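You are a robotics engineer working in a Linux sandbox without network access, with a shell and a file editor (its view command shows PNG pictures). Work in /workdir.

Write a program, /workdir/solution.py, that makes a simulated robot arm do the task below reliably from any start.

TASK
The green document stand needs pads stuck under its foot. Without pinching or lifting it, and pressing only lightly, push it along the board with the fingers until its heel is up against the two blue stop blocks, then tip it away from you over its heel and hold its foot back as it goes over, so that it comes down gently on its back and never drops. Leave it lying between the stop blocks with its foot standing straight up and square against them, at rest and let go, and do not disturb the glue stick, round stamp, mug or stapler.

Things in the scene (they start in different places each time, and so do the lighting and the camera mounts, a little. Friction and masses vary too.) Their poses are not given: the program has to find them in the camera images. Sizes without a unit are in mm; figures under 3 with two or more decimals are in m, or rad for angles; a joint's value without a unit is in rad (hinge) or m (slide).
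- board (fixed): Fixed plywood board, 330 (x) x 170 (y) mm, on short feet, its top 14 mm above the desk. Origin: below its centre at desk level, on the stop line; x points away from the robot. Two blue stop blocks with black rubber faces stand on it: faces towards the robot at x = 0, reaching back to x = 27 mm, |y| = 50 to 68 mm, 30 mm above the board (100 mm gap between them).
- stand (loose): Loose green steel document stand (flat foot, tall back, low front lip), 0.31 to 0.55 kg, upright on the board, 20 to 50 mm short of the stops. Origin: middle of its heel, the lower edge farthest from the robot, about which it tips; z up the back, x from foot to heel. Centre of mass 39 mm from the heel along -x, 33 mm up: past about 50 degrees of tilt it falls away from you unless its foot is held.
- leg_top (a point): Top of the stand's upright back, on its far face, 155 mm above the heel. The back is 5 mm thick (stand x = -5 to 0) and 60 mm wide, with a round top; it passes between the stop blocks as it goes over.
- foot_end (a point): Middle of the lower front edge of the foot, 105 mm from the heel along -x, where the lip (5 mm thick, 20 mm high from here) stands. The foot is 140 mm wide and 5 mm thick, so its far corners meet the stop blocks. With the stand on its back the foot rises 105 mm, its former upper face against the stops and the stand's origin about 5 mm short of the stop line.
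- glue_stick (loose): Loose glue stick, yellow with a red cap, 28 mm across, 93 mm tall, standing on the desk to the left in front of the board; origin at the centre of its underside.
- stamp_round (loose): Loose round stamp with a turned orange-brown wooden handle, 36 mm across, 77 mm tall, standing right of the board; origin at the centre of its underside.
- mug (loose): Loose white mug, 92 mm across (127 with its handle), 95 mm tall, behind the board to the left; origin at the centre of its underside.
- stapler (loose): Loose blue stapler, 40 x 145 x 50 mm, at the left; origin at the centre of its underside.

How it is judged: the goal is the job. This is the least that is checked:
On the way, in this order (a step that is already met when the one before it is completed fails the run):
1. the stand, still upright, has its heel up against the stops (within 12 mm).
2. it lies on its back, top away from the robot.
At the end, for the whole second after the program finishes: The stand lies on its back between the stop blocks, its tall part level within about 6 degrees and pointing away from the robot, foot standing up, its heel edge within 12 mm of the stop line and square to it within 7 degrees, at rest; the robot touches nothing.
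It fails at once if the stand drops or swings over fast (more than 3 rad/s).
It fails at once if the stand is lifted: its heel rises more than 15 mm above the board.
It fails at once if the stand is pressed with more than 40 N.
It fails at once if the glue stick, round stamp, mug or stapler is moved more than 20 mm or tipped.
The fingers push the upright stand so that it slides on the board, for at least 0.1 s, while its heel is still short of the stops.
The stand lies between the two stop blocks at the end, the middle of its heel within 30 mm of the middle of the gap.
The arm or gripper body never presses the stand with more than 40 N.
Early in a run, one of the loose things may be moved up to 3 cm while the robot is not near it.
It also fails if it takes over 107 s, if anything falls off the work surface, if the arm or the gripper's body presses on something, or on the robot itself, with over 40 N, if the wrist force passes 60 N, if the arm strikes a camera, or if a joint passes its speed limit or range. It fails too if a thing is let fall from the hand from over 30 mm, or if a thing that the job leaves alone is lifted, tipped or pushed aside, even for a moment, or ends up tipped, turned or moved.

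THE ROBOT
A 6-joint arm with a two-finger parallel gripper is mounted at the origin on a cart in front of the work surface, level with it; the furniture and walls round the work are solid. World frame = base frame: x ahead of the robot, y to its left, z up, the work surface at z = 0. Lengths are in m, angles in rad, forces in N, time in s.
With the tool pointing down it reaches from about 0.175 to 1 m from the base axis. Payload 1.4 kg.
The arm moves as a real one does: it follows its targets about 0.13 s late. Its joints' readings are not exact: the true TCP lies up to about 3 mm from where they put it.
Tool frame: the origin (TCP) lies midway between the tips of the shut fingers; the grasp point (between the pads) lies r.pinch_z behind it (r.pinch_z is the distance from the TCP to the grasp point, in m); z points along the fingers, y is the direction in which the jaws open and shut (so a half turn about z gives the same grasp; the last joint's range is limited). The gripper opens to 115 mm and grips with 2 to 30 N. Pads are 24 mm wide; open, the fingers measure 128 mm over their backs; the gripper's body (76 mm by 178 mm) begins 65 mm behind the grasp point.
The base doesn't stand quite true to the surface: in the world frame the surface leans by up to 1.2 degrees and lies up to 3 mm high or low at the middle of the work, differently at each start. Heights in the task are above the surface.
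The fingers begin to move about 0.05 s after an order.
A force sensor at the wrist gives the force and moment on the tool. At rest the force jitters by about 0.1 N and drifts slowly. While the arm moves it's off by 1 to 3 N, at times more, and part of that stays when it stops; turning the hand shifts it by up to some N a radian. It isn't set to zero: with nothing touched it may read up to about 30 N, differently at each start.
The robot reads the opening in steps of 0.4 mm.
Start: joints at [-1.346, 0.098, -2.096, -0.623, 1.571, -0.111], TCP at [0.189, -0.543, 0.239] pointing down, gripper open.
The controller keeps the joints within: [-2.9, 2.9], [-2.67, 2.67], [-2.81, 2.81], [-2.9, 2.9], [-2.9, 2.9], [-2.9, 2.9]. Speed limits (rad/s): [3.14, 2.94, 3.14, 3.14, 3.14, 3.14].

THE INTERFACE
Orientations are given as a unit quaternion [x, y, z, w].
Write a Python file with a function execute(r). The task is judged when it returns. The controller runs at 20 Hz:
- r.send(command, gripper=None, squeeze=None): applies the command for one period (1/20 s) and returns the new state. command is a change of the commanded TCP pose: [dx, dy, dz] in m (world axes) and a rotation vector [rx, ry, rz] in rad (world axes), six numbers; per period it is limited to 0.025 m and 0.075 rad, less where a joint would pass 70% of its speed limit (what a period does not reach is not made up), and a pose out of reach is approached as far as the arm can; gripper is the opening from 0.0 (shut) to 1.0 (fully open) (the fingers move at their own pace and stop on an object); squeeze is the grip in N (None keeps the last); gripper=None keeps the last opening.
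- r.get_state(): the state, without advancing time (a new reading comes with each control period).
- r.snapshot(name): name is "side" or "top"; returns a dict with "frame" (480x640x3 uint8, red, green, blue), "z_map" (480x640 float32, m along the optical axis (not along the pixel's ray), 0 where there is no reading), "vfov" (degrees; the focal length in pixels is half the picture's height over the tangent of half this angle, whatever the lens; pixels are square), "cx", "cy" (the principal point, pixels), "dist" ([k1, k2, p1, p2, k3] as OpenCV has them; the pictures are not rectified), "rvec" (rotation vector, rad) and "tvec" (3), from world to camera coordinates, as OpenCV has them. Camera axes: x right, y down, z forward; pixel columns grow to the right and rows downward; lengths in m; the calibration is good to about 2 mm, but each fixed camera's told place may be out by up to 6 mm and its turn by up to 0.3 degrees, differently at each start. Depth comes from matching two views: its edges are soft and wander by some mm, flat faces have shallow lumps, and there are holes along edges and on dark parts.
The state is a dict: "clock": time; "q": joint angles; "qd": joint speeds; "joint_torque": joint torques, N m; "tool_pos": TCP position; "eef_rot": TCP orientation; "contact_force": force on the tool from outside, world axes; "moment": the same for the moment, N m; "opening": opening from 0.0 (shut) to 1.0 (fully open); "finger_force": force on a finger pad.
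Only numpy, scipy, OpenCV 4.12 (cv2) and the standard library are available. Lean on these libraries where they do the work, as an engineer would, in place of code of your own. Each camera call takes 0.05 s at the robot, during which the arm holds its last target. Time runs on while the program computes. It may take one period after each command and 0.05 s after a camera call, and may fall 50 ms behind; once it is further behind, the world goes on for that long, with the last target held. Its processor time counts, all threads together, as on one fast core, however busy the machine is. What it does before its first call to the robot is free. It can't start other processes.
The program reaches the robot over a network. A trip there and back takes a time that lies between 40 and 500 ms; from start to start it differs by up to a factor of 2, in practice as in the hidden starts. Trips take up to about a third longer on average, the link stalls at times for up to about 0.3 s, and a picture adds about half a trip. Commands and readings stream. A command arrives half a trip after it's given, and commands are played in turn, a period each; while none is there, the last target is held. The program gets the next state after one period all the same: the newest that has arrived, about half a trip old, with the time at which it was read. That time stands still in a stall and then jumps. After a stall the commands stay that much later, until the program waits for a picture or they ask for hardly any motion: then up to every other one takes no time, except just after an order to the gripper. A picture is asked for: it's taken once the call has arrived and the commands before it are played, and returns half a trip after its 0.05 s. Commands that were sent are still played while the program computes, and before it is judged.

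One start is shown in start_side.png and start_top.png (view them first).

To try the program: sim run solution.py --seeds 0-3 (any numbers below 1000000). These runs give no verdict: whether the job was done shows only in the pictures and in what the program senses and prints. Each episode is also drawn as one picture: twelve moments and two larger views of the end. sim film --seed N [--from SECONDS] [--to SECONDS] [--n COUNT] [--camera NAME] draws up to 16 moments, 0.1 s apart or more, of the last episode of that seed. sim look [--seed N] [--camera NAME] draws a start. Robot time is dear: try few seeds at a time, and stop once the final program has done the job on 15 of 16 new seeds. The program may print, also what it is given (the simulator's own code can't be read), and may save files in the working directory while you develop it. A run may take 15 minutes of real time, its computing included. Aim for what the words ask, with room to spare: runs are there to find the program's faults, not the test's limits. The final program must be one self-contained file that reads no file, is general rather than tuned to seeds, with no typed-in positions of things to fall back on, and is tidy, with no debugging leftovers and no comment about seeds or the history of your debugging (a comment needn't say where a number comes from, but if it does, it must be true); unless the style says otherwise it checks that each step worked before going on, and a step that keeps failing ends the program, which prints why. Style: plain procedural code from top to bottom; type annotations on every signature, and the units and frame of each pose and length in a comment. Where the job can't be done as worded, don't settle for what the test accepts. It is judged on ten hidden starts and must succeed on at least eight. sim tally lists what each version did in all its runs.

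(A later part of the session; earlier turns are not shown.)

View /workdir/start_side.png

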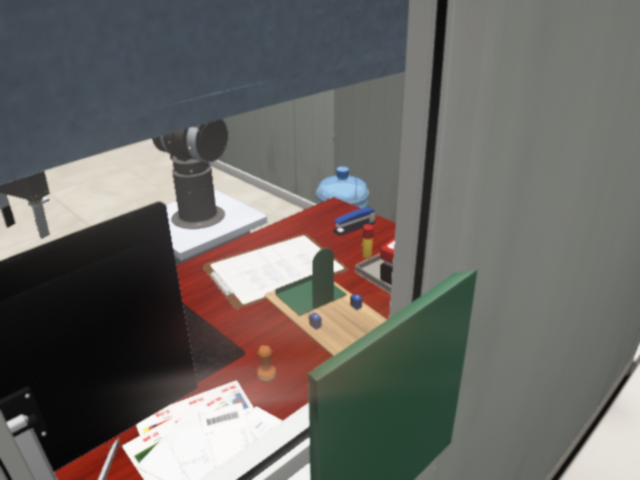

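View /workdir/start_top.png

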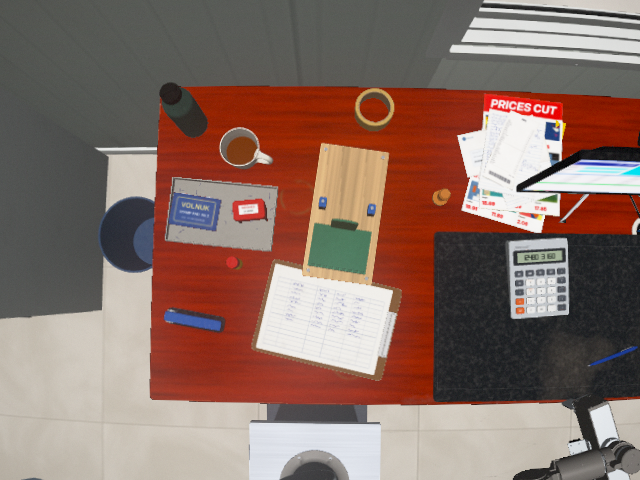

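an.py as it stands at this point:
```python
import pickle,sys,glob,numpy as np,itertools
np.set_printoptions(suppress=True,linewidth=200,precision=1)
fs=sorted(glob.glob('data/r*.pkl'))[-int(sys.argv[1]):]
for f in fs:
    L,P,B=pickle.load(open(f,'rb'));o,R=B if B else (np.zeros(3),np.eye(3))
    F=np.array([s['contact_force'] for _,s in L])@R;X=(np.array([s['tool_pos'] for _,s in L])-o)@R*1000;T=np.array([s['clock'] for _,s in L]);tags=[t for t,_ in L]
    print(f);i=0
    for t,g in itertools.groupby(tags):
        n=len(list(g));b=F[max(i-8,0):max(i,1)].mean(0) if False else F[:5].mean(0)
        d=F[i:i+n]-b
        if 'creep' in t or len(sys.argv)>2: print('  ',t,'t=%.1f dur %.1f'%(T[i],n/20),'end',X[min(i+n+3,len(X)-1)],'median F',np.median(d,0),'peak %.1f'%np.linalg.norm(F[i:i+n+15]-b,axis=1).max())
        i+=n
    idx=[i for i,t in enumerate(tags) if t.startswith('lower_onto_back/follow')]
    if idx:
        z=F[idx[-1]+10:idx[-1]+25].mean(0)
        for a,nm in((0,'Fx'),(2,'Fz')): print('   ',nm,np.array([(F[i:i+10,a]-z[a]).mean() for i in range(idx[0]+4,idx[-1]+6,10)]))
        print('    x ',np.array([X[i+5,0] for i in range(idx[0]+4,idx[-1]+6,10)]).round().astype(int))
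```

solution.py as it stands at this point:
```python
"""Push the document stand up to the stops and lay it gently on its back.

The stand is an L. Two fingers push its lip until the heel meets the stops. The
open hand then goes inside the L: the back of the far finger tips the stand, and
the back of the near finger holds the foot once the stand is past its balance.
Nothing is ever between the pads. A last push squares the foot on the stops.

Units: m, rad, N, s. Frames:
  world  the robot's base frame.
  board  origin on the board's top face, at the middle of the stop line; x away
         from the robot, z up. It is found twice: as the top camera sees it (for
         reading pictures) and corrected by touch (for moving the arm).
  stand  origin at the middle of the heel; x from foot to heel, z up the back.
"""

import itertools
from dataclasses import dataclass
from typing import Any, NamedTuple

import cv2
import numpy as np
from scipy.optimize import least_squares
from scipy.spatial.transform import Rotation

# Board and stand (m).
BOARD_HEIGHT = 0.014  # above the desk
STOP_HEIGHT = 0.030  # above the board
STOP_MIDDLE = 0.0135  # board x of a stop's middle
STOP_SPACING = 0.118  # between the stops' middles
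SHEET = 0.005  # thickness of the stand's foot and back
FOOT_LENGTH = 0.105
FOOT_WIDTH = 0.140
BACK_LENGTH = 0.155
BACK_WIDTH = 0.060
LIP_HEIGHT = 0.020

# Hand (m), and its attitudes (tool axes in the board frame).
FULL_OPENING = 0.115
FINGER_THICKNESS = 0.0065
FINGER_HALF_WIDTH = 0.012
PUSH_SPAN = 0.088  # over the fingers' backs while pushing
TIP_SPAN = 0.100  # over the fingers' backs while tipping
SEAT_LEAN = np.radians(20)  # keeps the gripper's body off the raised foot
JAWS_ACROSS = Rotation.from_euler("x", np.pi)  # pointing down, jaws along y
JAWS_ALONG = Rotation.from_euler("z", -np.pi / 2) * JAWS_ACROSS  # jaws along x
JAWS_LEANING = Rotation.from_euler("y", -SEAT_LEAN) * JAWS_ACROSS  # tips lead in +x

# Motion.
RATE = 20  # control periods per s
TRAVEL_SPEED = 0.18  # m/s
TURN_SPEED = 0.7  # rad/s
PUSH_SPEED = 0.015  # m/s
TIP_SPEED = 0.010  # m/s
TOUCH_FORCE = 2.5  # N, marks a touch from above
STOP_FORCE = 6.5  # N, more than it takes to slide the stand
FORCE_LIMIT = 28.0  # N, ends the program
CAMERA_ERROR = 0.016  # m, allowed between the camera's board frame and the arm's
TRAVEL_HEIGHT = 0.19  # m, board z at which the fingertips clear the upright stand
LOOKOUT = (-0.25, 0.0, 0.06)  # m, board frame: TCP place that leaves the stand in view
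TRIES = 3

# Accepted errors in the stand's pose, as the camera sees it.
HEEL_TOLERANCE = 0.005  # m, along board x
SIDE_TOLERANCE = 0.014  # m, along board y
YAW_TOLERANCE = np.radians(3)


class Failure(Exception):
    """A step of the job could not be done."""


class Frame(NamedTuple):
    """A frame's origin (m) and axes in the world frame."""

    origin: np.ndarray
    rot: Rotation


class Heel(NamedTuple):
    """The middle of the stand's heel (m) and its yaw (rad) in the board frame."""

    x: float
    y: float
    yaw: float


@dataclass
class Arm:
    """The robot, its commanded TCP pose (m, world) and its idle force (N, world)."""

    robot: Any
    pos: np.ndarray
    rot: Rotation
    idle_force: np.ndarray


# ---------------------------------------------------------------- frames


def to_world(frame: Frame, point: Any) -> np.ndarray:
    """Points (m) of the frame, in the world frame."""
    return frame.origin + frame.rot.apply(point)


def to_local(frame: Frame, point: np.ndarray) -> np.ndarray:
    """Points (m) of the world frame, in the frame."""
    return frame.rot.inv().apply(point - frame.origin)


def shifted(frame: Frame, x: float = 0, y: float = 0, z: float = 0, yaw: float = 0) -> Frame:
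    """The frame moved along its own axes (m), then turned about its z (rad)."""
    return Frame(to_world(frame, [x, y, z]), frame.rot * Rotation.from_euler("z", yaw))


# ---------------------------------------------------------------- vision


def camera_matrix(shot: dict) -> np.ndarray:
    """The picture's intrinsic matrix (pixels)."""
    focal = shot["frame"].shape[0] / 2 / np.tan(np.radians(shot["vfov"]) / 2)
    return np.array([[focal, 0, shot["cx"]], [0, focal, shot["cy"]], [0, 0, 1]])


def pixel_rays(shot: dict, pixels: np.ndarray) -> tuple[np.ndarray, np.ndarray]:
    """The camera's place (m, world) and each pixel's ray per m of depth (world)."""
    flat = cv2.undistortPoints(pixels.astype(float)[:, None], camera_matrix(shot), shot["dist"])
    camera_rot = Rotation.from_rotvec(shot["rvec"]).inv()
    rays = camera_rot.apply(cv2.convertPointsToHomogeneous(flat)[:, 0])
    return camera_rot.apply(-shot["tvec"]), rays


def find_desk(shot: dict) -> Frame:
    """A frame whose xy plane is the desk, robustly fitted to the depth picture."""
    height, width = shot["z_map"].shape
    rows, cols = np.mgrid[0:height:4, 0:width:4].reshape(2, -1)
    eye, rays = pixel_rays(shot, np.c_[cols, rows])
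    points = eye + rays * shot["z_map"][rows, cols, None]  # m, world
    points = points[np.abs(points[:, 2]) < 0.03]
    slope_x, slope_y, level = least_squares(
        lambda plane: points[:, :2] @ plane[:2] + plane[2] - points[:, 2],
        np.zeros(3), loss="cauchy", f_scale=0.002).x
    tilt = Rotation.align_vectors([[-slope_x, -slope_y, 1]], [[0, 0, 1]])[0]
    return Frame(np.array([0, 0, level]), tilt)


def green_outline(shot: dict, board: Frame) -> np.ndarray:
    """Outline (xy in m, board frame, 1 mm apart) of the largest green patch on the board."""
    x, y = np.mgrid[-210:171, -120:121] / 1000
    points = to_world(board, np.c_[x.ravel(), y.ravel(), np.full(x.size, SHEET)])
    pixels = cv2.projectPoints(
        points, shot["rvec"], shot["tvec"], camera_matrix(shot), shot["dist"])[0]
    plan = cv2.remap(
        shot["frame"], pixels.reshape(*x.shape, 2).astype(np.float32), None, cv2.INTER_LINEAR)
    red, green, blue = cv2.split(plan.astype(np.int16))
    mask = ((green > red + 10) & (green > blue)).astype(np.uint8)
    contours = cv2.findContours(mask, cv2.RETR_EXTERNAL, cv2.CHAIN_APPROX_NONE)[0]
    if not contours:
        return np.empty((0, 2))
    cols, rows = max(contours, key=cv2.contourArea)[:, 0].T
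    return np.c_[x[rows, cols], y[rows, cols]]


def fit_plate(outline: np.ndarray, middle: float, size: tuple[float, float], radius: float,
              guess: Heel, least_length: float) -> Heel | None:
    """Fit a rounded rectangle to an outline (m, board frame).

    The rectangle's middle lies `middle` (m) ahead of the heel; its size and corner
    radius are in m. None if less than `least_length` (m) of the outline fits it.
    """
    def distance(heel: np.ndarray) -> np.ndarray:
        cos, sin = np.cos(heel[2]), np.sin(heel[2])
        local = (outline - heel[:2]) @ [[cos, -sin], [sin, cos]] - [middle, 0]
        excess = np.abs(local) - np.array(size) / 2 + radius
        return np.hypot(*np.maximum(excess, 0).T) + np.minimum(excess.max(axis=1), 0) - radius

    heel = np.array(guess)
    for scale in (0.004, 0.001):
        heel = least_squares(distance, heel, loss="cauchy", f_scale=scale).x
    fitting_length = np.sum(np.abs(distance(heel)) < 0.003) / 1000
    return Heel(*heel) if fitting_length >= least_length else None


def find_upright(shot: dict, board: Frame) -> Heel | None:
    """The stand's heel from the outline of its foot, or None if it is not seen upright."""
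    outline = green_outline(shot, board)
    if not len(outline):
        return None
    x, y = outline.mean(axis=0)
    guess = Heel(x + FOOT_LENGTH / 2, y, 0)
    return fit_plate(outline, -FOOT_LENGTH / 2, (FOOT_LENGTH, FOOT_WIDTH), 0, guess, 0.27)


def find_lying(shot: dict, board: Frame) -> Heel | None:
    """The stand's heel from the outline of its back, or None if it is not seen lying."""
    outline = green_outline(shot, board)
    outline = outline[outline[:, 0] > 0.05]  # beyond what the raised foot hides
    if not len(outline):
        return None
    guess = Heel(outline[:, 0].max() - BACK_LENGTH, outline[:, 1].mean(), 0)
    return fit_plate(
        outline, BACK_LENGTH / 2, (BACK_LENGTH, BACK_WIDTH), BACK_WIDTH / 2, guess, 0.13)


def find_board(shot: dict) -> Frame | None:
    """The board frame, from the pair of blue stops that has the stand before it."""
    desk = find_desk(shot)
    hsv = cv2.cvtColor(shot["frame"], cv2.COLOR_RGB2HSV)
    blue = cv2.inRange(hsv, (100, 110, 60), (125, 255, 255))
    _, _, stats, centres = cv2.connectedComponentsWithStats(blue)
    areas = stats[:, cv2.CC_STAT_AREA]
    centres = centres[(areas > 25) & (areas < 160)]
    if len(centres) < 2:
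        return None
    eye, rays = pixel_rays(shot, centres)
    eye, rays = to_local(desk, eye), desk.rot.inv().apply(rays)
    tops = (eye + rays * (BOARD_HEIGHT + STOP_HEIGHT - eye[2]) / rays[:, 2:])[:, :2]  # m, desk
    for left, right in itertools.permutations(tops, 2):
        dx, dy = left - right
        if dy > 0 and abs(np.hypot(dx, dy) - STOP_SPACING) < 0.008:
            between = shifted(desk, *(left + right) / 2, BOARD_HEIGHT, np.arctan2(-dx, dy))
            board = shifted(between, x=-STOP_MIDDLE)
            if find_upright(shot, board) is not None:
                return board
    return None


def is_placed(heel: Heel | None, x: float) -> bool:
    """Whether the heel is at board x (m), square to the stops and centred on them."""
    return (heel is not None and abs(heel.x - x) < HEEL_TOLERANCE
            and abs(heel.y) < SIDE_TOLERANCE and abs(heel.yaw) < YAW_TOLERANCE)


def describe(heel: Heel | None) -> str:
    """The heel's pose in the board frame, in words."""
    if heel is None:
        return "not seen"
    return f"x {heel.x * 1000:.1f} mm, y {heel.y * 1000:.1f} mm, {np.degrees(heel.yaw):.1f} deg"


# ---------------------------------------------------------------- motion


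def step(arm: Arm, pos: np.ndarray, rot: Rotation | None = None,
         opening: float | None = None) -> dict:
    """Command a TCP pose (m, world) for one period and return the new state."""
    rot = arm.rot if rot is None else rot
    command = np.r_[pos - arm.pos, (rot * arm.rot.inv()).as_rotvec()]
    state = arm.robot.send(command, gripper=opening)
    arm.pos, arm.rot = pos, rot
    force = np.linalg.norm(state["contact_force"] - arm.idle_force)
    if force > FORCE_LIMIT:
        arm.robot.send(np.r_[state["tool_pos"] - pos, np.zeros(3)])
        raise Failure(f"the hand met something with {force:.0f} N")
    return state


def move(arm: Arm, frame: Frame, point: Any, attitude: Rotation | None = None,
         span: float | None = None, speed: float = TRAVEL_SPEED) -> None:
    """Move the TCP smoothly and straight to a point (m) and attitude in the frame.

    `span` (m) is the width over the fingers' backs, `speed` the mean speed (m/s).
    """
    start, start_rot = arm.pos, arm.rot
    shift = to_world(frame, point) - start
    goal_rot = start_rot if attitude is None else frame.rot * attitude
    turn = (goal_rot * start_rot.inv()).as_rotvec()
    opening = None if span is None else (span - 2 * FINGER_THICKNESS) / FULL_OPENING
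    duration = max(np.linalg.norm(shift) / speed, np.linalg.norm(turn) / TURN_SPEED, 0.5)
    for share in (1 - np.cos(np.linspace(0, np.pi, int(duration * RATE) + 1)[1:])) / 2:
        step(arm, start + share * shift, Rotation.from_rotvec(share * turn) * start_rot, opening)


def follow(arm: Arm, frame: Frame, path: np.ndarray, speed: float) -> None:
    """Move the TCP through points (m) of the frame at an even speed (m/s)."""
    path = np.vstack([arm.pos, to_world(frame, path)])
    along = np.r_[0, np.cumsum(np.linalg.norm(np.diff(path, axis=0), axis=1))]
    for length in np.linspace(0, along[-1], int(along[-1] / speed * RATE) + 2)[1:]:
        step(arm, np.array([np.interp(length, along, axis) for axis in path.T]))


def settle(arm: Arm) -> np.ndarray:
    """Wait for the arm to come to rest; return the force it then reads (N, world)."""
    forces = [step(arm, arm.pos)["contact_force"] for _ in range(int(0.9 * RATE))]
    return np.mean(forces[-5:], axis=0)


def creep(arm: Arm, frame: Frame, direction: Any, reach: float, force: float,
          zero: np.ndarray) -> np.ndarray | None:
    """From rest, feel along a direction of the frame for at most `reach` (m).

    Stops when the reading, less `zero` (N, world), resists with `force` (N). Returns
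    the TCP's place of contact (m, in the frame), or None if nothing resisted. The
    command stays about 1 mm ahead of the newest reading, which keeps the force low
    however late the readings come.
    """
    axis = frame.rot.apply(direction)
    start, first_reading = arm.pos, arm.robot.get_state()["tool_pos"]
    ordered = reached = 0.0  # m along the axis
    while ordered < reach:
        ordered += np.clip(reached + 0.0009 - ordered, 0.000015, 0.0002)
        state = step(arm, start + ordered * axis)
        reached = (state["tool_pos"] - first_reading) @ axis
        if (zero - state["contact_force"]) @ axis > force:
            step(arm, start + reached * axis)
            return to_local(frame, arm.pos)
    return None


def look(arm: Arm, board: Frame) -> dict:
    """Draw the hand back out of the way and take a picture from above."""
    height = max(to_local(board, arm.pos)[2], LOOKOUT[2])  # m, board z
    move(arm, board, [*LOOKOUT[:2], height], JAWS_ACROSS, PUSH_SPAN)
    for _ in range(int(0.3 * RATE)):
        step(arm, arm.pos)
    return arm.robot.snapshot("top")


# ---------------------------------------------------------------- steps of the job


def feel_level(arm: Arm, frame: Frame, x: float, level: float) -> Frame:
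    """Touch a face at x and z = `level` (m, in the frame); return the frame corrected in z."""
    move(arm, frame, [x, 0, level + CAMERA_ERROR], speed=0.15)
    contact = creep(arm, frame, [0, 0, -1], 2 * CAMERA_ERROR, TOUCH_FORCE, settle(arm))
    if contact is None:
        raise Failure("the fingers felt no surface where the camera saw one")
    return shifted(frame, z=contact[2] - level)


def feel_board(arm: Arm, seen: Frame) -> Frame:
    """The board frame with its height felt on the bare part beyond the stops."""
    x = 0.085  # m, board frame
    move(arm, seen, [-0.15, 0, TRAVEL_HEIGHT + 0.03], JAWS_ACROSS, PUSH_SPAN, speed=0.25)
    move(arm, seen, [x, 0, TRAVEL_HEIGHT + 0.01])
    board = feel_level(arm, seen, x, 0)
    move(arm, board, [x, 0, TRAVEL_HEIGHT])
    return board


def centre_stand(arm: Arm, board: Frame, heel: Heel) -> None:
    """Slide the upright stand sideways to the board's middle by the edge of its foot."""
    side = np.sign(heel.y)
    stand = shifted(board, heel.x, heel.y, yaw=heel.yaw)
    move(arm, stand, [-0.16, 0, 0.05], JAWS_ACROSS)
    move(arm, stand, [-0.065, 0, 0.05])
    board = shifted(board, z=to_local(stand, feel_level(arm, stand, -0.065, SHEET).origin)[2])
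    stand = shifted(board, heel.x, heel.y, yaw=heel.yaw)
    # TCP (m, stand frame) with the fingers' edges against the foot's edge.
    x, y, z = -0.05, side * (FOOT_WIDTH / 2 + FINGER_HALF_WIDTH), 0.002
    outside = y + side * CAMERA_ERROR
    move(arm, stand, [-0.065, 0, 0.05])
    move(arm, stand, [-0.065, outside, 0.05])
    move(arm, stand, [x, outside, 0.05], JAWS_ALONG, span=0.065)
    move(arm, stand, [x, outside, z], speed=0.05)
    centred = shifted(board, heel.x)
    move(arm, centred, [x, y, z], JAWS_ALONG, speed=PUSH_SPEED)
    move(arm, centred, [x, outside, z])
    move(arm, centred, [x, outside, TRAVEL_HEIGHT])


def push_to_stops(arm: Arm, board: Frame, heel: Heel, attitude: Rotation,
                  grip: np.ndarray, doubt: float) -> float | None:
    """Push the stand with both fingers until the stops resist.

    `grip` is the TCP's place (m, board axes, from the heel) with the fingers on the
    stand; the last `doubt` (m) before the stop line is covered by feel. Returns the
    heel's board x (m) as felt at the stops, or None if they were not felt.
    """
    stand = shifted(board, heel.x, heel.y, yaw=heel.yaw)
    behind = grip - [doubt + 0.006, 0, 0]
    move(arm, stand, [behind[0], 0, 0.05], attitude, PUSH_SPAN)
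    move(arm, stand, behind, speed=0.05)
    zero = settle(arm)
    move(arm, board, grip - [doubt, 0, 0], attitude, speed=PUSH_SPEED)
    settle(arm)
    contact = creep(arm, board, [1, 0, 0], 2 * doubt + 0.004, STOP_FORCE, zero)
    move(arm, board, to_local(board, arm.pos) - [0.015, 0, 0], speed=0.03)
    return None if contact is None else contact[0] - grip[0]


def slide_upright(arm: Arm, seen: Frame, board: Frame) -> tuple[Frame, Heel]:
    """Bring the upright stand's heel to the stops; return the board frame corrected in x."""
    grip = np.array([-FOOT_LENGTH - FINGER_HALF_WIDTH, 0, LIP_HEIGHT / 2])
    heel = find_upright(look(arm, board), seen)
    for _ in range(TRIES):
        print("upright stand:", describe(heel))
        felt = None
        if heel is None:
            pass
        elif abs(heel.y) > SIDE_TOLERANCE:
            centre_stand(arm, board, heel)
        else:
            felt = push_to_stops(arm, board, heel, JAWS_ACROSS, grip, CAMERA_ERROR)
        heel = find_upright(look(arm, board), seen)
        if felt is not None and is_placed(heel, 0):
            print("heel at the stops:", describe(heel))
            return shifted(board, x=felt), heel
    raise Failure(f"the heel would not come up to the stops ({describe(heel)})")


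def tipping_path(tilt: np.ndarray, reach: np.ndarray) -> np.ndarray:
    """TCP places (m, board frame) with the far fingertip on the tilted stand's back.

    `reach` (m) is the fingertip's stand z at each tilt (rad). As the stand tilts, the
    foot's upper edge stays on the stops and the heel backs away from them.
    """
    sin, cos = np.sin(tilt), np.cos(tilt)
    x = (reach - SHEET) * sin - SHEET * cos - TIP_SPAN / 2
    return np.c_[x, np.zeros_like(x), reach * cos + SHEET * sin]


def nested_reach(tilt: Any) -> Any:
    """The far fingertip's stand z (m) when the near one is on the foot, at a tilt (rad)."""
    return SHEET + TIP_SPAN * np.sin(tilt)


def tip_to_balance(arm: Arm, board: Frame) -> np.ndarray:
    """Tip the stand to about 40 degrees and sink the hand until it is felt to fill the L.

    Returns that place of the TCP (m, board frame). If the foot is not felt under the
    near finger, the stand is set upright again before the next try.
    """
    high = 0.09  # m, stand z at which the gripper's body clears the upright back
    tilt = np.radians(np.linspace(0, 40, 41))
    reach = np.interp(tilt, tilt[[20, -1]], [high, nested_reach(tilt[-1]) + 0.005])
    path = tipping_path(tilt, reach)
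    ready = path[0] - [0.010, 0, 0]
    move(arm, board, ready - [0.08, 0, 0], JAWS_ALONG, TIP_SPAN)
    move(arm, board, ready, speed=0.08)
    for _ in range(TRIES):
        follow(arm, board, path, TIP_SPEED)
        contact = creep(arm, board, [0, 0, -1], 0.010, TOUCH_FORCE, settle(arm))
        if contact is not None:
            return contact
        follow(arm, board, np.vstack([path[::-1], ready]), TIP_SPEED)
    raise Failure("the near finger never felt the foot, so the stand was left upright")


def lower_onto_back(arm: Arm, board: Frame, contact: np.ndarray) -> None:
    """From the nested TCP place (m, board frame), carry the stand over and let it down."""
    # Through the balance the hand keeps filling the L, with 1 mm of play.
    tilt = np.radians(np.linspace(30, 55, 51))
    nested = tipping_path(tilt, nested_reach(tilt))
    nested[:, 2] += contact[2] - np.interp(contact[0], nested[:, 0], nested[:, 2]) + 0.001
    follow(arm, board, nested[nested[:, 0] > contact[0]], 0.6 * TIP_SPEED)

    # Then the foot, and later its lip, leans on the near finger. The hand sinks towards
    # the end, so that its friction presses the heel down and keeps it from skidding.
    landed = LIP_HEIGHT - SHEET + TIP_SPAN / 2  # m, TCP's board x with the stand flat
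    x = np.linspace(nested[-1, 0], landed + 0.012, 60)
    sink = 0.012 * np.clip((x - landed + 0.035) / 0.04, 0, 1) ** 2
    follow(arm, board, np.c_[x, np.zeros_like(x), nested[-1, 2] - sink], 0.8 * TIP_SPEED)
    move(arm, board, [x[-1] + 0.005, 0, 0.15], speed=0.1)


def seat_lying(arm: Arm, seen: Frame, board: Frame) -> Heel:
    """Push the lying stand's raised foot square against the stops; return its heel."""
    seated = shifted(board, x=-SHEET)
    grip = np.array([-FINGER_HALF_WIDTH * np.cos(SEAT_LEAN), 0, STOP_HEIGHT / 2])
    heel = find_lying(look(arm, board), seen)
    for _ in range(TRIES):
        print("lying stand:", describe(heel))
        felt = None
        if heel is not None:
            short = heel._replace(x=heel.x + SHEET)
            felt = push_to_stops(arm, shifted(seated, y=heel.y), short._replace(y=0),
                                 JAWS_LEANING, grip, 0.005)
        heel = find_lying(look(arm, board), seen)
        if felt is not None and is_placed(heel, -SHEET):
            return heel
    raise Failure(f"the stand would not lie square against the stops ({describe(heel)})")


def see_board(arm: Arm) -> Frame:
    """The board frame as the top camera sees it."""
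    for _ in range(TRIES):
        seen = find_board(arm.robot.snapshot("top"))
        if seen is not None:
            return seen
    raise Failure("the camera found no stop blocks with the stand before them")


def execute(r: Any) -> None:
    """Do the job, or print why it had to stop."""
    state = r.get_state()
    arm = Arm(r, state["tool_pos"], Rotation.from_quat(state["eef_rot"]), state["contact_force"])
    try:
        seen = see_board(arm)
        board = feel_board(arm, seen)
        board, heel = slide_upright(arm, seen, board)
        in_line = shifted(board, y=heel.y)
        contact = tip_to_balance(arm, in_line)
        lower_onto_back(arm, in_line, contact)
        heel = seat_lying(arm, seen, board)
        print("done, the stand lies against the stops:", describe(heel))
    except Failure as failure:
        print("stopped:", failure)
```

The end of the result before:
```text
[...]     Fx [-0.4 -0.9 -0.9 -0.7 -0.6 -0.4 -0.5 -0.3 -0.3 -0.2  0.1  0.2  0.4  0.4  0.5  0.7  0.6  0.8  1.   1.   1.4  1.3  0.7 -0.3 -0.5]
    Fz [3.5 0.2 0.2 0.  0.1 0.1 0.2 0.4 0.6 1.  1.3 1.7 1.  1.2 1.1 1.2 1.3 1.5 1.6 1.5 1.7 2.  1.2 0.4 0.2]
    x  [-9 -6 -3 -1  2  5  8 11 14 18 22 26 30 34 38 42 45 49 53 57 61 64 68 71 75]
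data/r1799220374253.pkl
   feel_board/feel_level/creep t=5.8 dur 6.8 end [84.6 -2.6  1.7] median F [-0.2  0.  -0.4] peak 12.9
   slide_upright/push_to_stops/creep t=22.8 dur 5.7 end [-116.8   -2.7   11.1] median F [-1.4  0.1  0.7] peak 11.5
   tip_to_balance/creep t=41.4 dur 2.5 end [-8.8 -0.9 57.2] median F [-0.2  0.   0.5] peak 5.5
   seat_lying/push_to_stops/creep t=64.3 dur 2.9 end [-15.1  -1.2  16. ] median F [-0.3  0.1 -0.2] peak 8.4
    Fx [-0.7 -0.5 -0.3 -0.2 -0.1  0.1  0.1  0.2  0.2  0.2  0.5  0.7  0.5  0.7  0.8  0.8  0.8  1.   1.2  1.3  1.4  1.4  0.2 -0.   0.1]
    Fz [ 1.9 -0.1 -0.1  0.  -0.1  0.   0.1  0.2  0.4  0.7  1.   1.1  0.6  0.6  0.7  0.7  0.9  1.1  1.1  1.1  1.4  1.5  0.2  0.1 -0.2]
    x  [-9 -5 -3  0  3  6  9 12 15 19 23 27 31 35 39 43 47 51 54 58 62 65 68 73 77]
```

```bash
cd /workdir; python3 - <<'E'
s=open('solution.py').read()
a=s.index('def feel_level');b=s.index('def tipping_path')
s=s[:a]+'''def feel_level(arm: Arm, frame: Frame, x: float, level: float) -> float:
    """Touch a face expected at x and z = `level` (m, in the frame); return its error in z (m)."""
    move(arm, frame, [x, 0, level + CAMERA_ERROR], speed=0.15)
    contact = creep(arm, frame, [0, 0, -1], 2 * CAMERA_ERROR, TOUCH_FORCE, settle(arm))
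    if contact is None:
        raise Failure("the fingers felt no surface where the camera saw one")
    return contact[2] - level


def feel_board(arm: Arm, seen: Frame) -> Frame:
    """The board frame with its height felt on the bare part beyond the stops."""
    x = 0.085  # m, board frame
    move(arm, seen, [-0.15, 0, TRAVEL_HEIGHT + 0.03], JAWS_ACROSS, PUSH_SPAN, speed=0.25)
    move(arm, seen, [x, 0, TRAVEL_HEIGHT + 0.01])
    board = shifted(seen, z=feel_level(arm, seen, x, 0))
    move(arm, board, [x, 0, TRAVEL_HEIGHT])
    return board


def centre_stand(arm: Arm, board: Frame, heel: Heel) -> None:
    """Slide the upright stand sideways to the board's middle by the edge of its foot."""
    # The edge is thin, so its height is felt first, on the foot itself.
    stand = stand_frame(board, heel)
    over_foot = np.array([-0.065, 0, 0.04])  # m, stand frame
    move(arm, stand, over_foot - [0.1, 0, 0], JAWS_ACROSS)
    move(arm, stand, over_foot)
    rise = feel_level(arm, stand, over_foot[0], SHEET)
    stand, goal = shifted(stand, z=rise), shifted(board, x=heel.x, z=rise)
    move(arm, stand, over_foot)

    # TCP places (m, stand frame) with the fingers against the edge, and clear of it.
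    side = np.sign(heel.y)
    against = np.array([-0.055, side * (FOOT_WIDTH / 2 + FINGER_HALF_WIDTH), 0.002])
    clear = against + [0, side * CAMERA_ERROR, 0]
    move(arm, stand, [-0.11, clear[1], 0.05])
    move(arm, stand, [-0.11, clear[1], 0.05], JAWS_ALONG, span=0.065)
    move(arm, stand, [*clear[:2], 0.04])
    move(arm, stand, clear, speed=0.05)
    move(arm, goal, against, JAWS_ALONG, speed=PUSH_SPEED)
    move(arm, goal, clear)
    move(arm, goal, [*clear[:2], 0.05])
    move(arm, goal, [LOOKOUT[0], clear[1], LOOKOUT[2]])


def push_to_stops(arm: Arm, stand: Frame, goal: Frame, attitude: Rotation,
                  against: np.ndarray, doubt: float) -> float | None:
    """Push the stand with both fingers towards its goal frame until the stops resist.

    `against` is the TCP's place (m, in either frame) with the fingers on the stand;
    the last `doubt` (m) is covered by feel. Returns how far beyond the goal (m) the
    stops were felt, or None if they were not.
    """
    behind = against - [doubt + 0.006, 0, 0]
    move(arm, stand, [behind[0], 0, 0.05], attitude, PUSH_SPAN)
    move(arm, stand, behind, speed=0.05)
    zero = settle(arm)
    move(arm, goal, against - [doubt, 0, 0], attitude, speed=PUSH_SPEED)
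    settle(arm)
    contact = creep(arm, goal, [1, 0, 0], 2 * doubt + 0.004, STOP_FORCE, zero)
    move(arm, goal, to_local(goal, arm.pos) - [0.015, 0, 0], speed=0.03)
    return None if contact is None else contact[0] - against[0]


def slide_upright(arm: Arm, seen: Frame, board: Frame) -> tuple[Frame, Heel]:
    """Bring the upright stand to the stops; return the board frame felt in x, and the heel."""
    against_lip = np.array([-FOOT_LENGTH - FINGER_HALF_WIDTH, 0, LIP_HEIGHT / 2])  # m, stand
    heel = find_upright(look(arm, board), seen)
    for _ in range(TRIES):
        print("upright stand:", describe(heel))
        felt = None
        if heel is not None and abs(heel.y) > SIDE_TOLERANCE:
            centre_stand(arm, board, heel)
        elif heel is not None:
            felt = push_to_stops(
                arm, stand_frame(board, heel), board, JAWS_ACROSS, against_lip, CAMERA_ERROR)
        heel = find_upright(look(arm, board), seen)
        if felt is not None and is_placed(heel, 0):
            print("heel at the stops:", describe(heel))
            return shifted(board, x=felt), heel
    raise Failure(f"the heel would not come up to the stops ({describe(heel)})")


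'''+s[b:]
a=s.index('    seated = shifted(board, x=-SHEET)');b=s.index('        heel = find_lying(look(arm, board), seen)\n        if felt')
s=s[:a]+'''    # TCP (m, board axes, from the heel) with the fingertips low on the foot's underside.
    against_foot = np.array([-FINGER_HALF_WIDTH * np.cos(SEAT_LEAN), 0, STOP_HEIGHT / 2])
    heel = find_lying(look(arm, board), seen)
    for _ in range(TRIES):
        print("lying stand:", describe(heel))
        felt = None
        if heel is not None:
            goal = shifted(board, -SHEET, heel.y)
            felt = push_to_stops(
                arm, stand_frame(board, heel), goal, JAWS_LEANING, against_foot, 0.005)
'''+s[b:]
s=s.replace('''

# ---------------------------------------------------------------- vision''','''

def stand_frame(board: Frame, heel: Heel) -> Frame:
    """The frame at the heel with z up from the board: the stand frame while it is upright."""
    return shifted(board, heel.x, heel.y, yaw=heel.yaw)


# ---------------------------------------------------------------- vision''')
open('solution.py','w').write(s)
E
cat > shove.py <<'E'

_su=slide_upright
def slide_upright(arm,seen,board):
    h=find_upright(look(arm,board),seen);d=0.027 if h.y>0 else -0.027
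    t=arm.robot.get_state()['clock']
    centre_stand(arm,shifted(board,y=d),h._replace(y=h.y-d))
    print('shove took',arm.robot.get_state()['clock']-t)
    _su(arm,seen,board)
    raise Failure('test over')
E
cat solution.py shove.py wrap.py > dev2.py; sim run dev2.py --seeds 2-3; python3 an.py 2 all | grep -E "centre|pkl"
```

```text
seed 2: ran (69.86 s, 0.34 s of it while the program computed)
  peaks (forces smoothed over 0.04 s; joint_speed as a share of its limit): {'wrist_N': 15.19, 'joint_speed': 0.41}
  printed:
    shove took 18.449999999999996
    upright stand: x -32.5 mm, y 27.0 mm, 0.2 deg
    upright stand: x -32.1 mm, y 1.8 mm, 0.2 deg
    heel at the stops: x 1.9 mm, y 1.3 mm, 0.1 deg
    stopped: test over
    first look x -31.3 mm, y 2.8 mm, -4.1 deg [ 0.6547 -0.1019  0.0117] None
seed 3: ran (73.77 s, 0.47 s of it while the program computed)
  peaks (forces smoothed over 0.04 s; joint_speed as a share of its limit): {'wrist_N': 12.82, 'joint_speed': 0.39}
  printed:
    shove took 18.0
    upright stand: x -43.7 mm, y -32.5 mm, 0.7 deg
    upright stand: x -44.0 mm, y -7.0 mm, 0.2 deg
    heel at the stops: x 2.3 mm, y -1.6 mm, 0.7 deg
    stopped: test over
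    first look x -44.9 mm, y -1.7 mm, -2.7 deg [ 0.6414 -0.1154  0.0199] None
seed 2 drawn, picture: /workdir/pics/film_12_2.png
seed 3 drawn, picture: /workdir/pics/film_12_3.png
2 run
data/r1799220526502.pkl
   slide_upright/centre_stand/move t=14.4 dur 1.4 end [557.5 -79.9  53.5] median F [-0.2  0.2  0.2] peak 1.9
   slide_upright/centre_stand/feel_level/move t=15.8 dur 0.5 end [559.8 -79.6  31.6] median F [0.4 0.2 0.4] peak 1.9
   slide_upright/centre_stand/feel_level/settle t=16.3 dur 0.9 end [561.2 -79.9  31.3] median F [-0.1 -0.1  0. ] peak 0.5
   slide_upright/centre_stand/feel_level/creep t=17.2 dur 6.7 end [561.6 -79.7  16. ] median F [-0.   0.1  0. ] peak 8.3
   slide_upright/centre_stand/move t=23.8 dur 9.0 end [ 371.4 -127.8   67.7] median F [-0.1 -0.3  0. ] peak 8.3
   slide_upright/slide_upright/centre_stand/move t=35.6 dur 1.1 end [557.9 -60.4  52. ] median F [-0.1  0.1 -0. ] peak 1.8
   slide_upright/slide_upright/centre_stand/feel_level/move t=36.7 dur 0.5 end [561.5 -60.3  31.7] median F [0.4 0.3 0.2] peak 1.8
   slide_upright/slide_upright/centre_stand/feel_level/settle t=37.2 dur 0.9 end [563.  -60.6  31.6] median F [0.1 0.  0.2] peak 0.8
   slide_upright/slide_upright/centre_stand/feel_level/creep t=38.1 dur 6.6 end [563.6 -60.4  16.3] median F [-0.   0.1  0. ] peak 8.2
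   slide_upright/slide_upright/centre_stand/move t=44.7 dur 9.4 end [395.7  37.8  70.3] median F [-0.   0.  -0.1] peak 8.2
data/r1799220528548.pkl
   slide_upright/centre_stand/move t=16.0 dur 1.4 end [ 531.  -119.5   52.2] median F [-0.1 -0.1 -0.5] peak 2.6
   slide_upright/centre_stand/feel_level/move t=17.4 dur 0.5 end [ 530.3 -118.    29.4] median F [ 0.4  0.1 -0.3] peak 1.7
   slide_upright/centre_stand/feel_level/settle t=17.9 dur 0.9 end [ 531.6 -118.2   30.1] median F [ 0.3 -0.3 -0.4] peak 0.7
   slide_upright/centre_stand/feel_level/creep t=18.8 dur 5.7 end [ 532.4 -118.2   14. ] median F [-0.   0.1 -0.2] peak 7.2
   slide_upright/centre_stand/move t=24.5 dur 9.5 end [343.7 -53.6  64.8] median F [ 0.2  0.1 -0.4] peak 7.2
   slide_upright/slide_upright/centre_stand/move t=36.8 dur 1.1 end [ 531.7 -154.1   50.6] median F [-0.1  0.1 -0.2] peak 2.2
   slide_upright/slide_upright/centre_stand/feel_level/move t=37.8 dur 0.5 end [ 532.4 -152.6   29.4] median F [ 0.4 -0.   0. ] peak 2.2
   slide_upright/slide_upright/centre_stand/feel_level/settle t=38.3 dur 0.9 end [ 533.8 -152.8   30.2] median F [-0.1  0.1 -0.2] peak 0.8
   slide_upright/slide_upright/centre_stand/feel_level/creep t=39.2 dur 6.3 end [ 534.7 -152.9   13.9] median F [-0.2  0.1 -0.2] peak 7.9
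   slide_upright/slide_upright/centre_stand/move t=45.5 dur 9.8 end [ 352.4 -222.1   64.6] median F [ 0.1 -0.  -0.2] peak 7.9
```

```bash
cd /workdir; python3 - <<'E'
s=open('solution.py').read()
s=s.replace('''path: np.ndarray, speed: float) -> None:
    """Move the TCP through points (m) of the frame at an even speed (m/s)."""''','''path: np.ndarray, speed: float) -> list[dict]:
    """Move the TCP through points (m) of the frame at an even speed (m/s); return the states."""''')
s=s.replace('''    for length in np.linspace(0, along[-1], int(along[-1] / speed * RATE) + 2)[1:]:
        step(arm, np.array([np.interp(length, along, axis) for axis in path.T]))
''','''    lengths = np.linspace(0, along[-1], int(along[-1] / speed * RATE) + 2)[1:]
    targets = np.column_stack([np.interp(lengths, along, axis) for axis in path.T])
    return [step(arm, target) for target in targets]
''')
s=s.replace('''    follow(arm, board, np.c_[x, np.zeros_like(x), nested[-1, 2] - sink], 0.8 * TIP_SPEED)
    move(arm, board, [x[-1] + 0.005, 0, 0.15], speed=0.1)
''','''    path = np.c_[x, np.zeros_like(x), nested[-1, 2] - sink]
    states = follow(arm, board, path, 0.8 * TIP_SPEED)

    last_stretch = [state["contact_force"] for state in states
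                    if 0.002 < landed - to_local(board, state["tool_pos"])[0] < 0.010]
    load = board.rot.inv().apply(np.mean(last_stretch, axis=0) - settle(arm))[0]  # N, board x
    print(f"the foot leant on the finger with {load:.1f} N just before landing")
    move(arm, board, [x[-1] + 0.005, 0, 0.15], speed=0.1)
''')
open('solution.py','w').write(s)
E
cat solution.py wrap.py > dev.py; sim run dev.py --seeds 10-15; python3 an.py 6
```

```text
seed 10: ran (69.78 s, 0.32 s of it while the program computed)
  peaks (forces smoothed over 0.04 s; joint_speed as a share of its limit): {'wrist_N': 14.59, 'joint_speed': 0.37}
  printed:
    upright stand: x -33.8 mm, y -5.7 mm, 3.2 deg
    heel at the stops: x 1.8 mm, y -4.5 mm, 0.1 deg
    the foot leant on the finger with 1.2 N just before landing
    lying stand: x -5.9 mm, y -4.5 mm, 0.0 deg
    done, the stand lies against the stops: x -5.9 mm, y -4.6 mm, 0.1 deg
    first look x -33.8 mm, y -5.7 mm, 3.1 deg [ 0.678  -0.1115  0.0111] [ 0.6768 -0.1158  0.0105]
seed 11: ran (72.78 s, 0.39 s of it while the program computed)
  peaks (forces smoothed over 0.04 s; joint_speed as a share of its limit): {'wrist_N': 15.14, 'joint_speed': 0.4}
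  printed:
    upright stand: x -44.2 mm, y 5.7 mm, -3.4 deg
    heel at the stops: x 1.8 mm, y 6.3 mm, 0.2 deg
    the foot leant on the finger with 1.5 N just before landing
    lying stand: x -5.8 mm, y 6.7 mm, -0.4 deg
    done, the stand lies against the stops: x -5.8 mm, y 6.9 mm, -0.4 deg
    first look x -44.1 mm, y 5.7 mm, -3.3 deg [ 0.6364 -0.0801  0.0108] [ 0.6444 -0.0753  0.0109]
seed 12: ran (73.05 s, 0.52 s of it while the program computed)
  peaks (forces smoothed over 0.04 s; joint_speed as a share of its limit): {'wrist_N': 18.17, 'joint_speed': 0.4}
  printed:
    upright stand: x -38.1 mm, y -3.9 mm, -3.5 deg
    heel at the stops: x 2.1 mm, y 0.5 mm, -0.0 deg
    the foot leant on the finger with 2.0 N just before landing
    lying stand: x -5.9 mm, y 0.5 mm, -0.0 deg
    done, the stand lies against the stops: x -5.9 mm, y 0.4 mm, -0.0 deg
    first look x -38.1 mm, y -3.9 mm, -3.5 deg [ 0.6485 -0.0217  0.0175] [ 0.649  -0.0213  0.0133]
seed 13: ran (70.9 s, 0.52 s of it while the program computed)
  peaks (forces smoothed over 0.04 s; joint_speed as a share of its limit): {'wrist_N': 15.01, 'joint_speed': 0.36}
  printed:
    upright stand: x -46.7 mm, y 6.2 mm, -4.6 deg
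    heel at the stops: x 0.8 mm, y 2.0 mm, 0.1 deg
    the foot leant on the finger with 1.7 N just before landing
    lying stand: x -6.3 mm, y 2.4 mm, -0.4 deg
    done, the stand lies against the stops: x -6.3 mm, y 2.3 mm, -0.3 deg
    first look x -46.7 mm, y 6.3 mm, -4.6 deg [ 0.6836 -0.0337  0.016 ] [ 0.6738 -0.0308  0.0105]
seed 14: ran (69.44 s, 0.38 s of it while the program computed)
  peaks (forces smoothed over 0.04 s; joint_speed as a share of its limit): {'wrist_N': 12.83, 'joint_speed': 0.41}
  printed:
    upright stand: x -29.6 mm, y -0.5 mm, 2.1 deg
    heel at the stops: x 1.9 mm, y -0.5 mm, 0.3 deg
    the foot leant on the finger with 1.4 N just before landing
    lying stand: x -6.3 mm, y -0.5 mm, -0.0 deg
    done, the stand lies against the stops: x -5.7 mm, y -1.1 mm, -0.0 deg
    first look x -29.6 mm, y -0.6 mm, 2.0 deg [ 0.6697 -0.0885  0.0186] [ 0.6708 -0.089   0.0136]
seed 15: ran (68.01 s, 0.28 s of it while the program computed)
  peaks (forces smoothed over 0.04 s; joint_speed as a share of its limit): {'wrist_N': 12.75, 'joint_speed': 0.37}
  printed:
    upright stand: x -32.9 mm, y -5.1 mm, -1.2 deg
    heel at the stops: x 1.0 mm, y -1.0 mm, 0.3 deg
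    the foot leant on the finger with 1.1 N just before landing
    lying stand: x -6.1 mm, y -0.5 mm, -0.0 deg
    done, the stand lies against the stops: x -6.2 mm, y -0.5 mm, -0.0 deg
    first look x -32.9 mm, y -5.0 mm, -1.2 deg [ 0.6681 -0.0393  0.0112] [ 0.6664 -0.04    0.0088]
seed 10 drawn, picture: /workdir/pics/film_18_10.png
seed 11 drawn, picture: /workdir/pics/film_18_11.png
seed 12 drawn, picture: /workdir/pics/film_18_12.png
seed 13 drawn, picture: /workdir/pics/film_18_13.png
seed 14 drawn, picture: /workdir/pics/film_18_14.png
seed 15 drawn, picture: /workdir/pics/film_18_15.png
6 run
data/r1799220810054.pkl
   feel_board/feel_level/creep t=6.0 dur 4.6 end [85.9  3.8  1.7] median F [-0.1 -0.3  0.1] peak 14.9
   slide_upright/push_to_stops/creep t=20.2 dur 5.7 end [-116.7    3.8   11.1] median F [-1.1 -0.4 -0.9] peak 11.9
   tip_to_balance/creep t=39.0 dur 2.6 end [-8.6 -0.8 57.7] median F [-0.3 -0.1  0.8] peak 5.0
   seat_lying/push_to_stops/creep t=63.1 dur 3.0 end [-14.9  -0.8  16. ] median F [-0.  -0.2  0.2] peak 9.6
    Fx [ 0.  -0.5 -0.4 -0.3 -0.1 -0.1  0.1  0.1 -0.1  0.3  0.4  0.3  0.4  0.5  0.6  0.9  0.9  0.9  1.1  1.1  1.4  1.5  0.6 -0.1 -0.1]
    Fz [ 2.4 -0.   0.1  0.   0.1  0.1 -0.   0.3  0.4  0.8  1.   1.5  0.7  0.8  0.9  1.1  1.   1.3  1.3  1.6  1.7  1.7  0.7  0.1 -0.1]
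    x  [-9 -6 -3  0  3  6  9 12 15 19 23 27 31 35 39 43 47 50 54 58 62 65 68 72 76]
data/r1799220817145.pkl
   feel_board/feel_level/creep t=6.3 dur 6.2 end [95.2 -2.   0.9] median F [ 0.5 -0.1  0.2] peak 14.8
   slide_upright/push_to_stops/creep t=23.1 dur 3.1 end [-116.9   -2.    10.4] median F [-1.  -0.1 -0.8] peak 10.2
   tip_to_balance/creep t=39.2 dur 2.8 end [-9.  -0.1 57.3] median F [0.4 0.3 1. ] peak 5.8
   seat_lying/push_to_stops/creep t=63.4 dur 3.6 end [-14.8   0.3  15.2] median F [ 0.1 -0.1  0.1] peak 9.0
    Fx [-0.4 -0.8 -0.5 -0.3 -0.3 -0.2  0.1  0.4  0.4  0.5  0.4  0.8  0.8  0.9  0.9  1.   1.1  1.4  1.3  1.6  1.7  1.7  1.4  0.2  0. ]
    Fz [ 3.5  0.1 -0.1 -0.1  0.1  0.   0.1  0.2  0.6  0.9  1.3  2.   0.9  0.9  1.   1.3  1.3  1.4  1.5  1.6  1.7  1.9  1.6  0.  -0. ]
    x  [-9 -6 -3  0  3  6  9 12 15 18 23 27 30 34 38 42 46 50 54 58 61 65 68 72 76]
data/r1799220822967.pkl
   feel_board/feel_level/creep t=6.0 dur 4.3 end [78.3 -6.3  0.6] median F [ 0.1 -0.   0.3] peak 15.8
   slide_upright/push_to_stops/creep t=20.7 dur 8.2 end [-116.9   -6.3   10. ] median F [-1.6 -0.   1.4] peak 12.5
   tip_to_balance/creep t=41.9 dur 2.5 end [-8.9 -0.  56.2] median F [-0.2 -0.3  1.1] peak 6.3
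   seat_lying/push_to_stops/creep t=65.7 dur 3.3 end [-15.    0.2  14.8] median F [-0.3  0.   0.6] peak 9.2
    Fx [-0.6 -0.6 -0.3 -0.2 -0.  -0.   0.1  0.1  0.1  0.3  0.2  0.8  0.6  0.7  0.5  1.   1.1  1.1  1.   1.4  1.6  1.6  0.7  0.1  0.1]
    Fz [ 1.8 -0.4 -0.5 -0.3 -0.2 -0.1 -0.2 -0.   0.3  0.6  0.9  1.2  0.4  0.5  0.5  0.7  0.6  1.   1.2  1.1  1.3  1.3  0.4 -0.3  0. ]
    x  [-9 -6 -3  0  3  6  9 12 15 19 23 27 31 35 39 43 47 50 54 58 62 65 68 72 76]
data/r1799220824047.pkl
   feel_board/feel_level/creep t=6.2 dur 5.5 end [85.  -1.2  1.7] median F [-0.2 -0.1  0.3] peak 18.9
   slide_upright/push_to_stops/creep t=21.8 dur 6.7 end [-116.7   -1.2   11.1] median F [-2.1  0.   0.3] peak 13.6
   tip_to_balance/creep t=41.5 dur 2.6 end [-8.7 -0.8 57.9] median F [-0.8  0.1  1.3] peak 5.7
   seat_lying/push_to_stops/creep t=65.5 dur 3.5 end [-14.9  -0.8  16. ] median F [-0.6 -0.1  0.2] peak 9.5
    Fx [ 0.1 -0.3 -0.4 -0.1 -0.1  0.1  0.3  0.2  0.4  0.5  0.6  0.8  1.   1.   1.1  1.3  1.5  1.6  1.7  2.   2.   2.1  1.3  0.3  0.2]
    Fz [ 2.6 -0.4 -0.2 -0.3  0.1 -0.3 -0.1  0.2  0.5  0.9  1.3  1.5  0.7  0.8  1.   1.1  1.2  1.4  1.5  1.6  1.6  1.7  0.9 -0.3 -0.2]
    x  [-9 -6 -3  0  3  6  9 12 15 19 23 27 31 35 39 43 46 50 54 58 62 65 68 72 76]
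data/r1799220927235.pkl
   feel_board/feel_level/creep t=5.9 dur 5.6 end [84.2  0.4  1. ] median F [-0.1  0.2 -0. ] peak 12.9
   slide_upright/push_to_stops/creep t=20.7 dur 5.5 end [-117.     0.4   10.4] median F [-1.2  0.2 -0.5] peak 11.2
   tip_to_balance/creep t=39.2 dur 2.5 end [-8.9 -0.2 56.6] median F [0.  0.2 1. ] peak 5.7
   seat_lying/push_to_stops/creep t=63.0 dur 2.8 end [-14.9  -0.2  15.2] median F [-0.1 -0.1  0. ] peak 8.8
    Fx [-0.2 -0.5 -0.5 -0.2 -0.2 -0.1 -0.   0.1  0.3  0.2  0.4  0.8  0.7  0.9  0.9  1.   1.1  1.1  1.3  1.4  1.4  1.5  0.2 -0.3  0. ]
    Fz [ 2.1 -0.1 -0.  -0.1 -0.1 -0.2  0.3  0.5  0.6  0.6  0.8  1.4  0.6  0.7  0.9  0.8  1.   1.   1.1  1.1  1.5  1.6  0.4 -0.2 -0.1]
    x  [-9 -6 -3  0  3  6  9 12 15 19 23 27 31 35 39 43 47 51 54 58 62 65 68 73 77]
data/r1799220932783.pkl
   feel_board/feel_level/creep t=6.1 dur 4.9 end [87.   0.3  1.4] median F [-0.4  0.   0.5] peak 13.5
   slide_upright/push_to_stops/creep t=20.3 dur 4.7 end [-116.7    0.3   10.8] median F [-1.8  0.   0.4] peak 13.0
   tip_to_balance/creep t=37.9 dur 2.4 end [-8.6 -0.7 57.2] median F [-0.   0.   1.6] peak 6.0
   seat_lying/push_to_stops/creep t=61.6 dur 2.6 end [-14.9  -0.2  15.6] median F [-0.1  0.1  0.4] peak 9.7
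    Fx [-0.1 -0.5 -0.5 -0.6 -0.5 -0.2 -0.2 -0.1  0.1  0.2  0.3  0.5  0.4  0.4  0.5  0.8  0.6  1.1  0.9  1.   1.2  1.4  0.2 -0.2 -0.2]
    Fz [ 2.3 -0.   0.2  0.1  0.1  0.1  0.1  0.1  0.5  0.7  1.2  1.4  0.6  0.8  1.   1.1  1.3  1.3  1.5  1.6  1.5  1.6  0.5  0.1  0.1]
    x  [-9 -5 -3  0  3  6  9 12 15 19 23 27 31 35 39 43 47 51 54 58 62 65 68 73 77]
```

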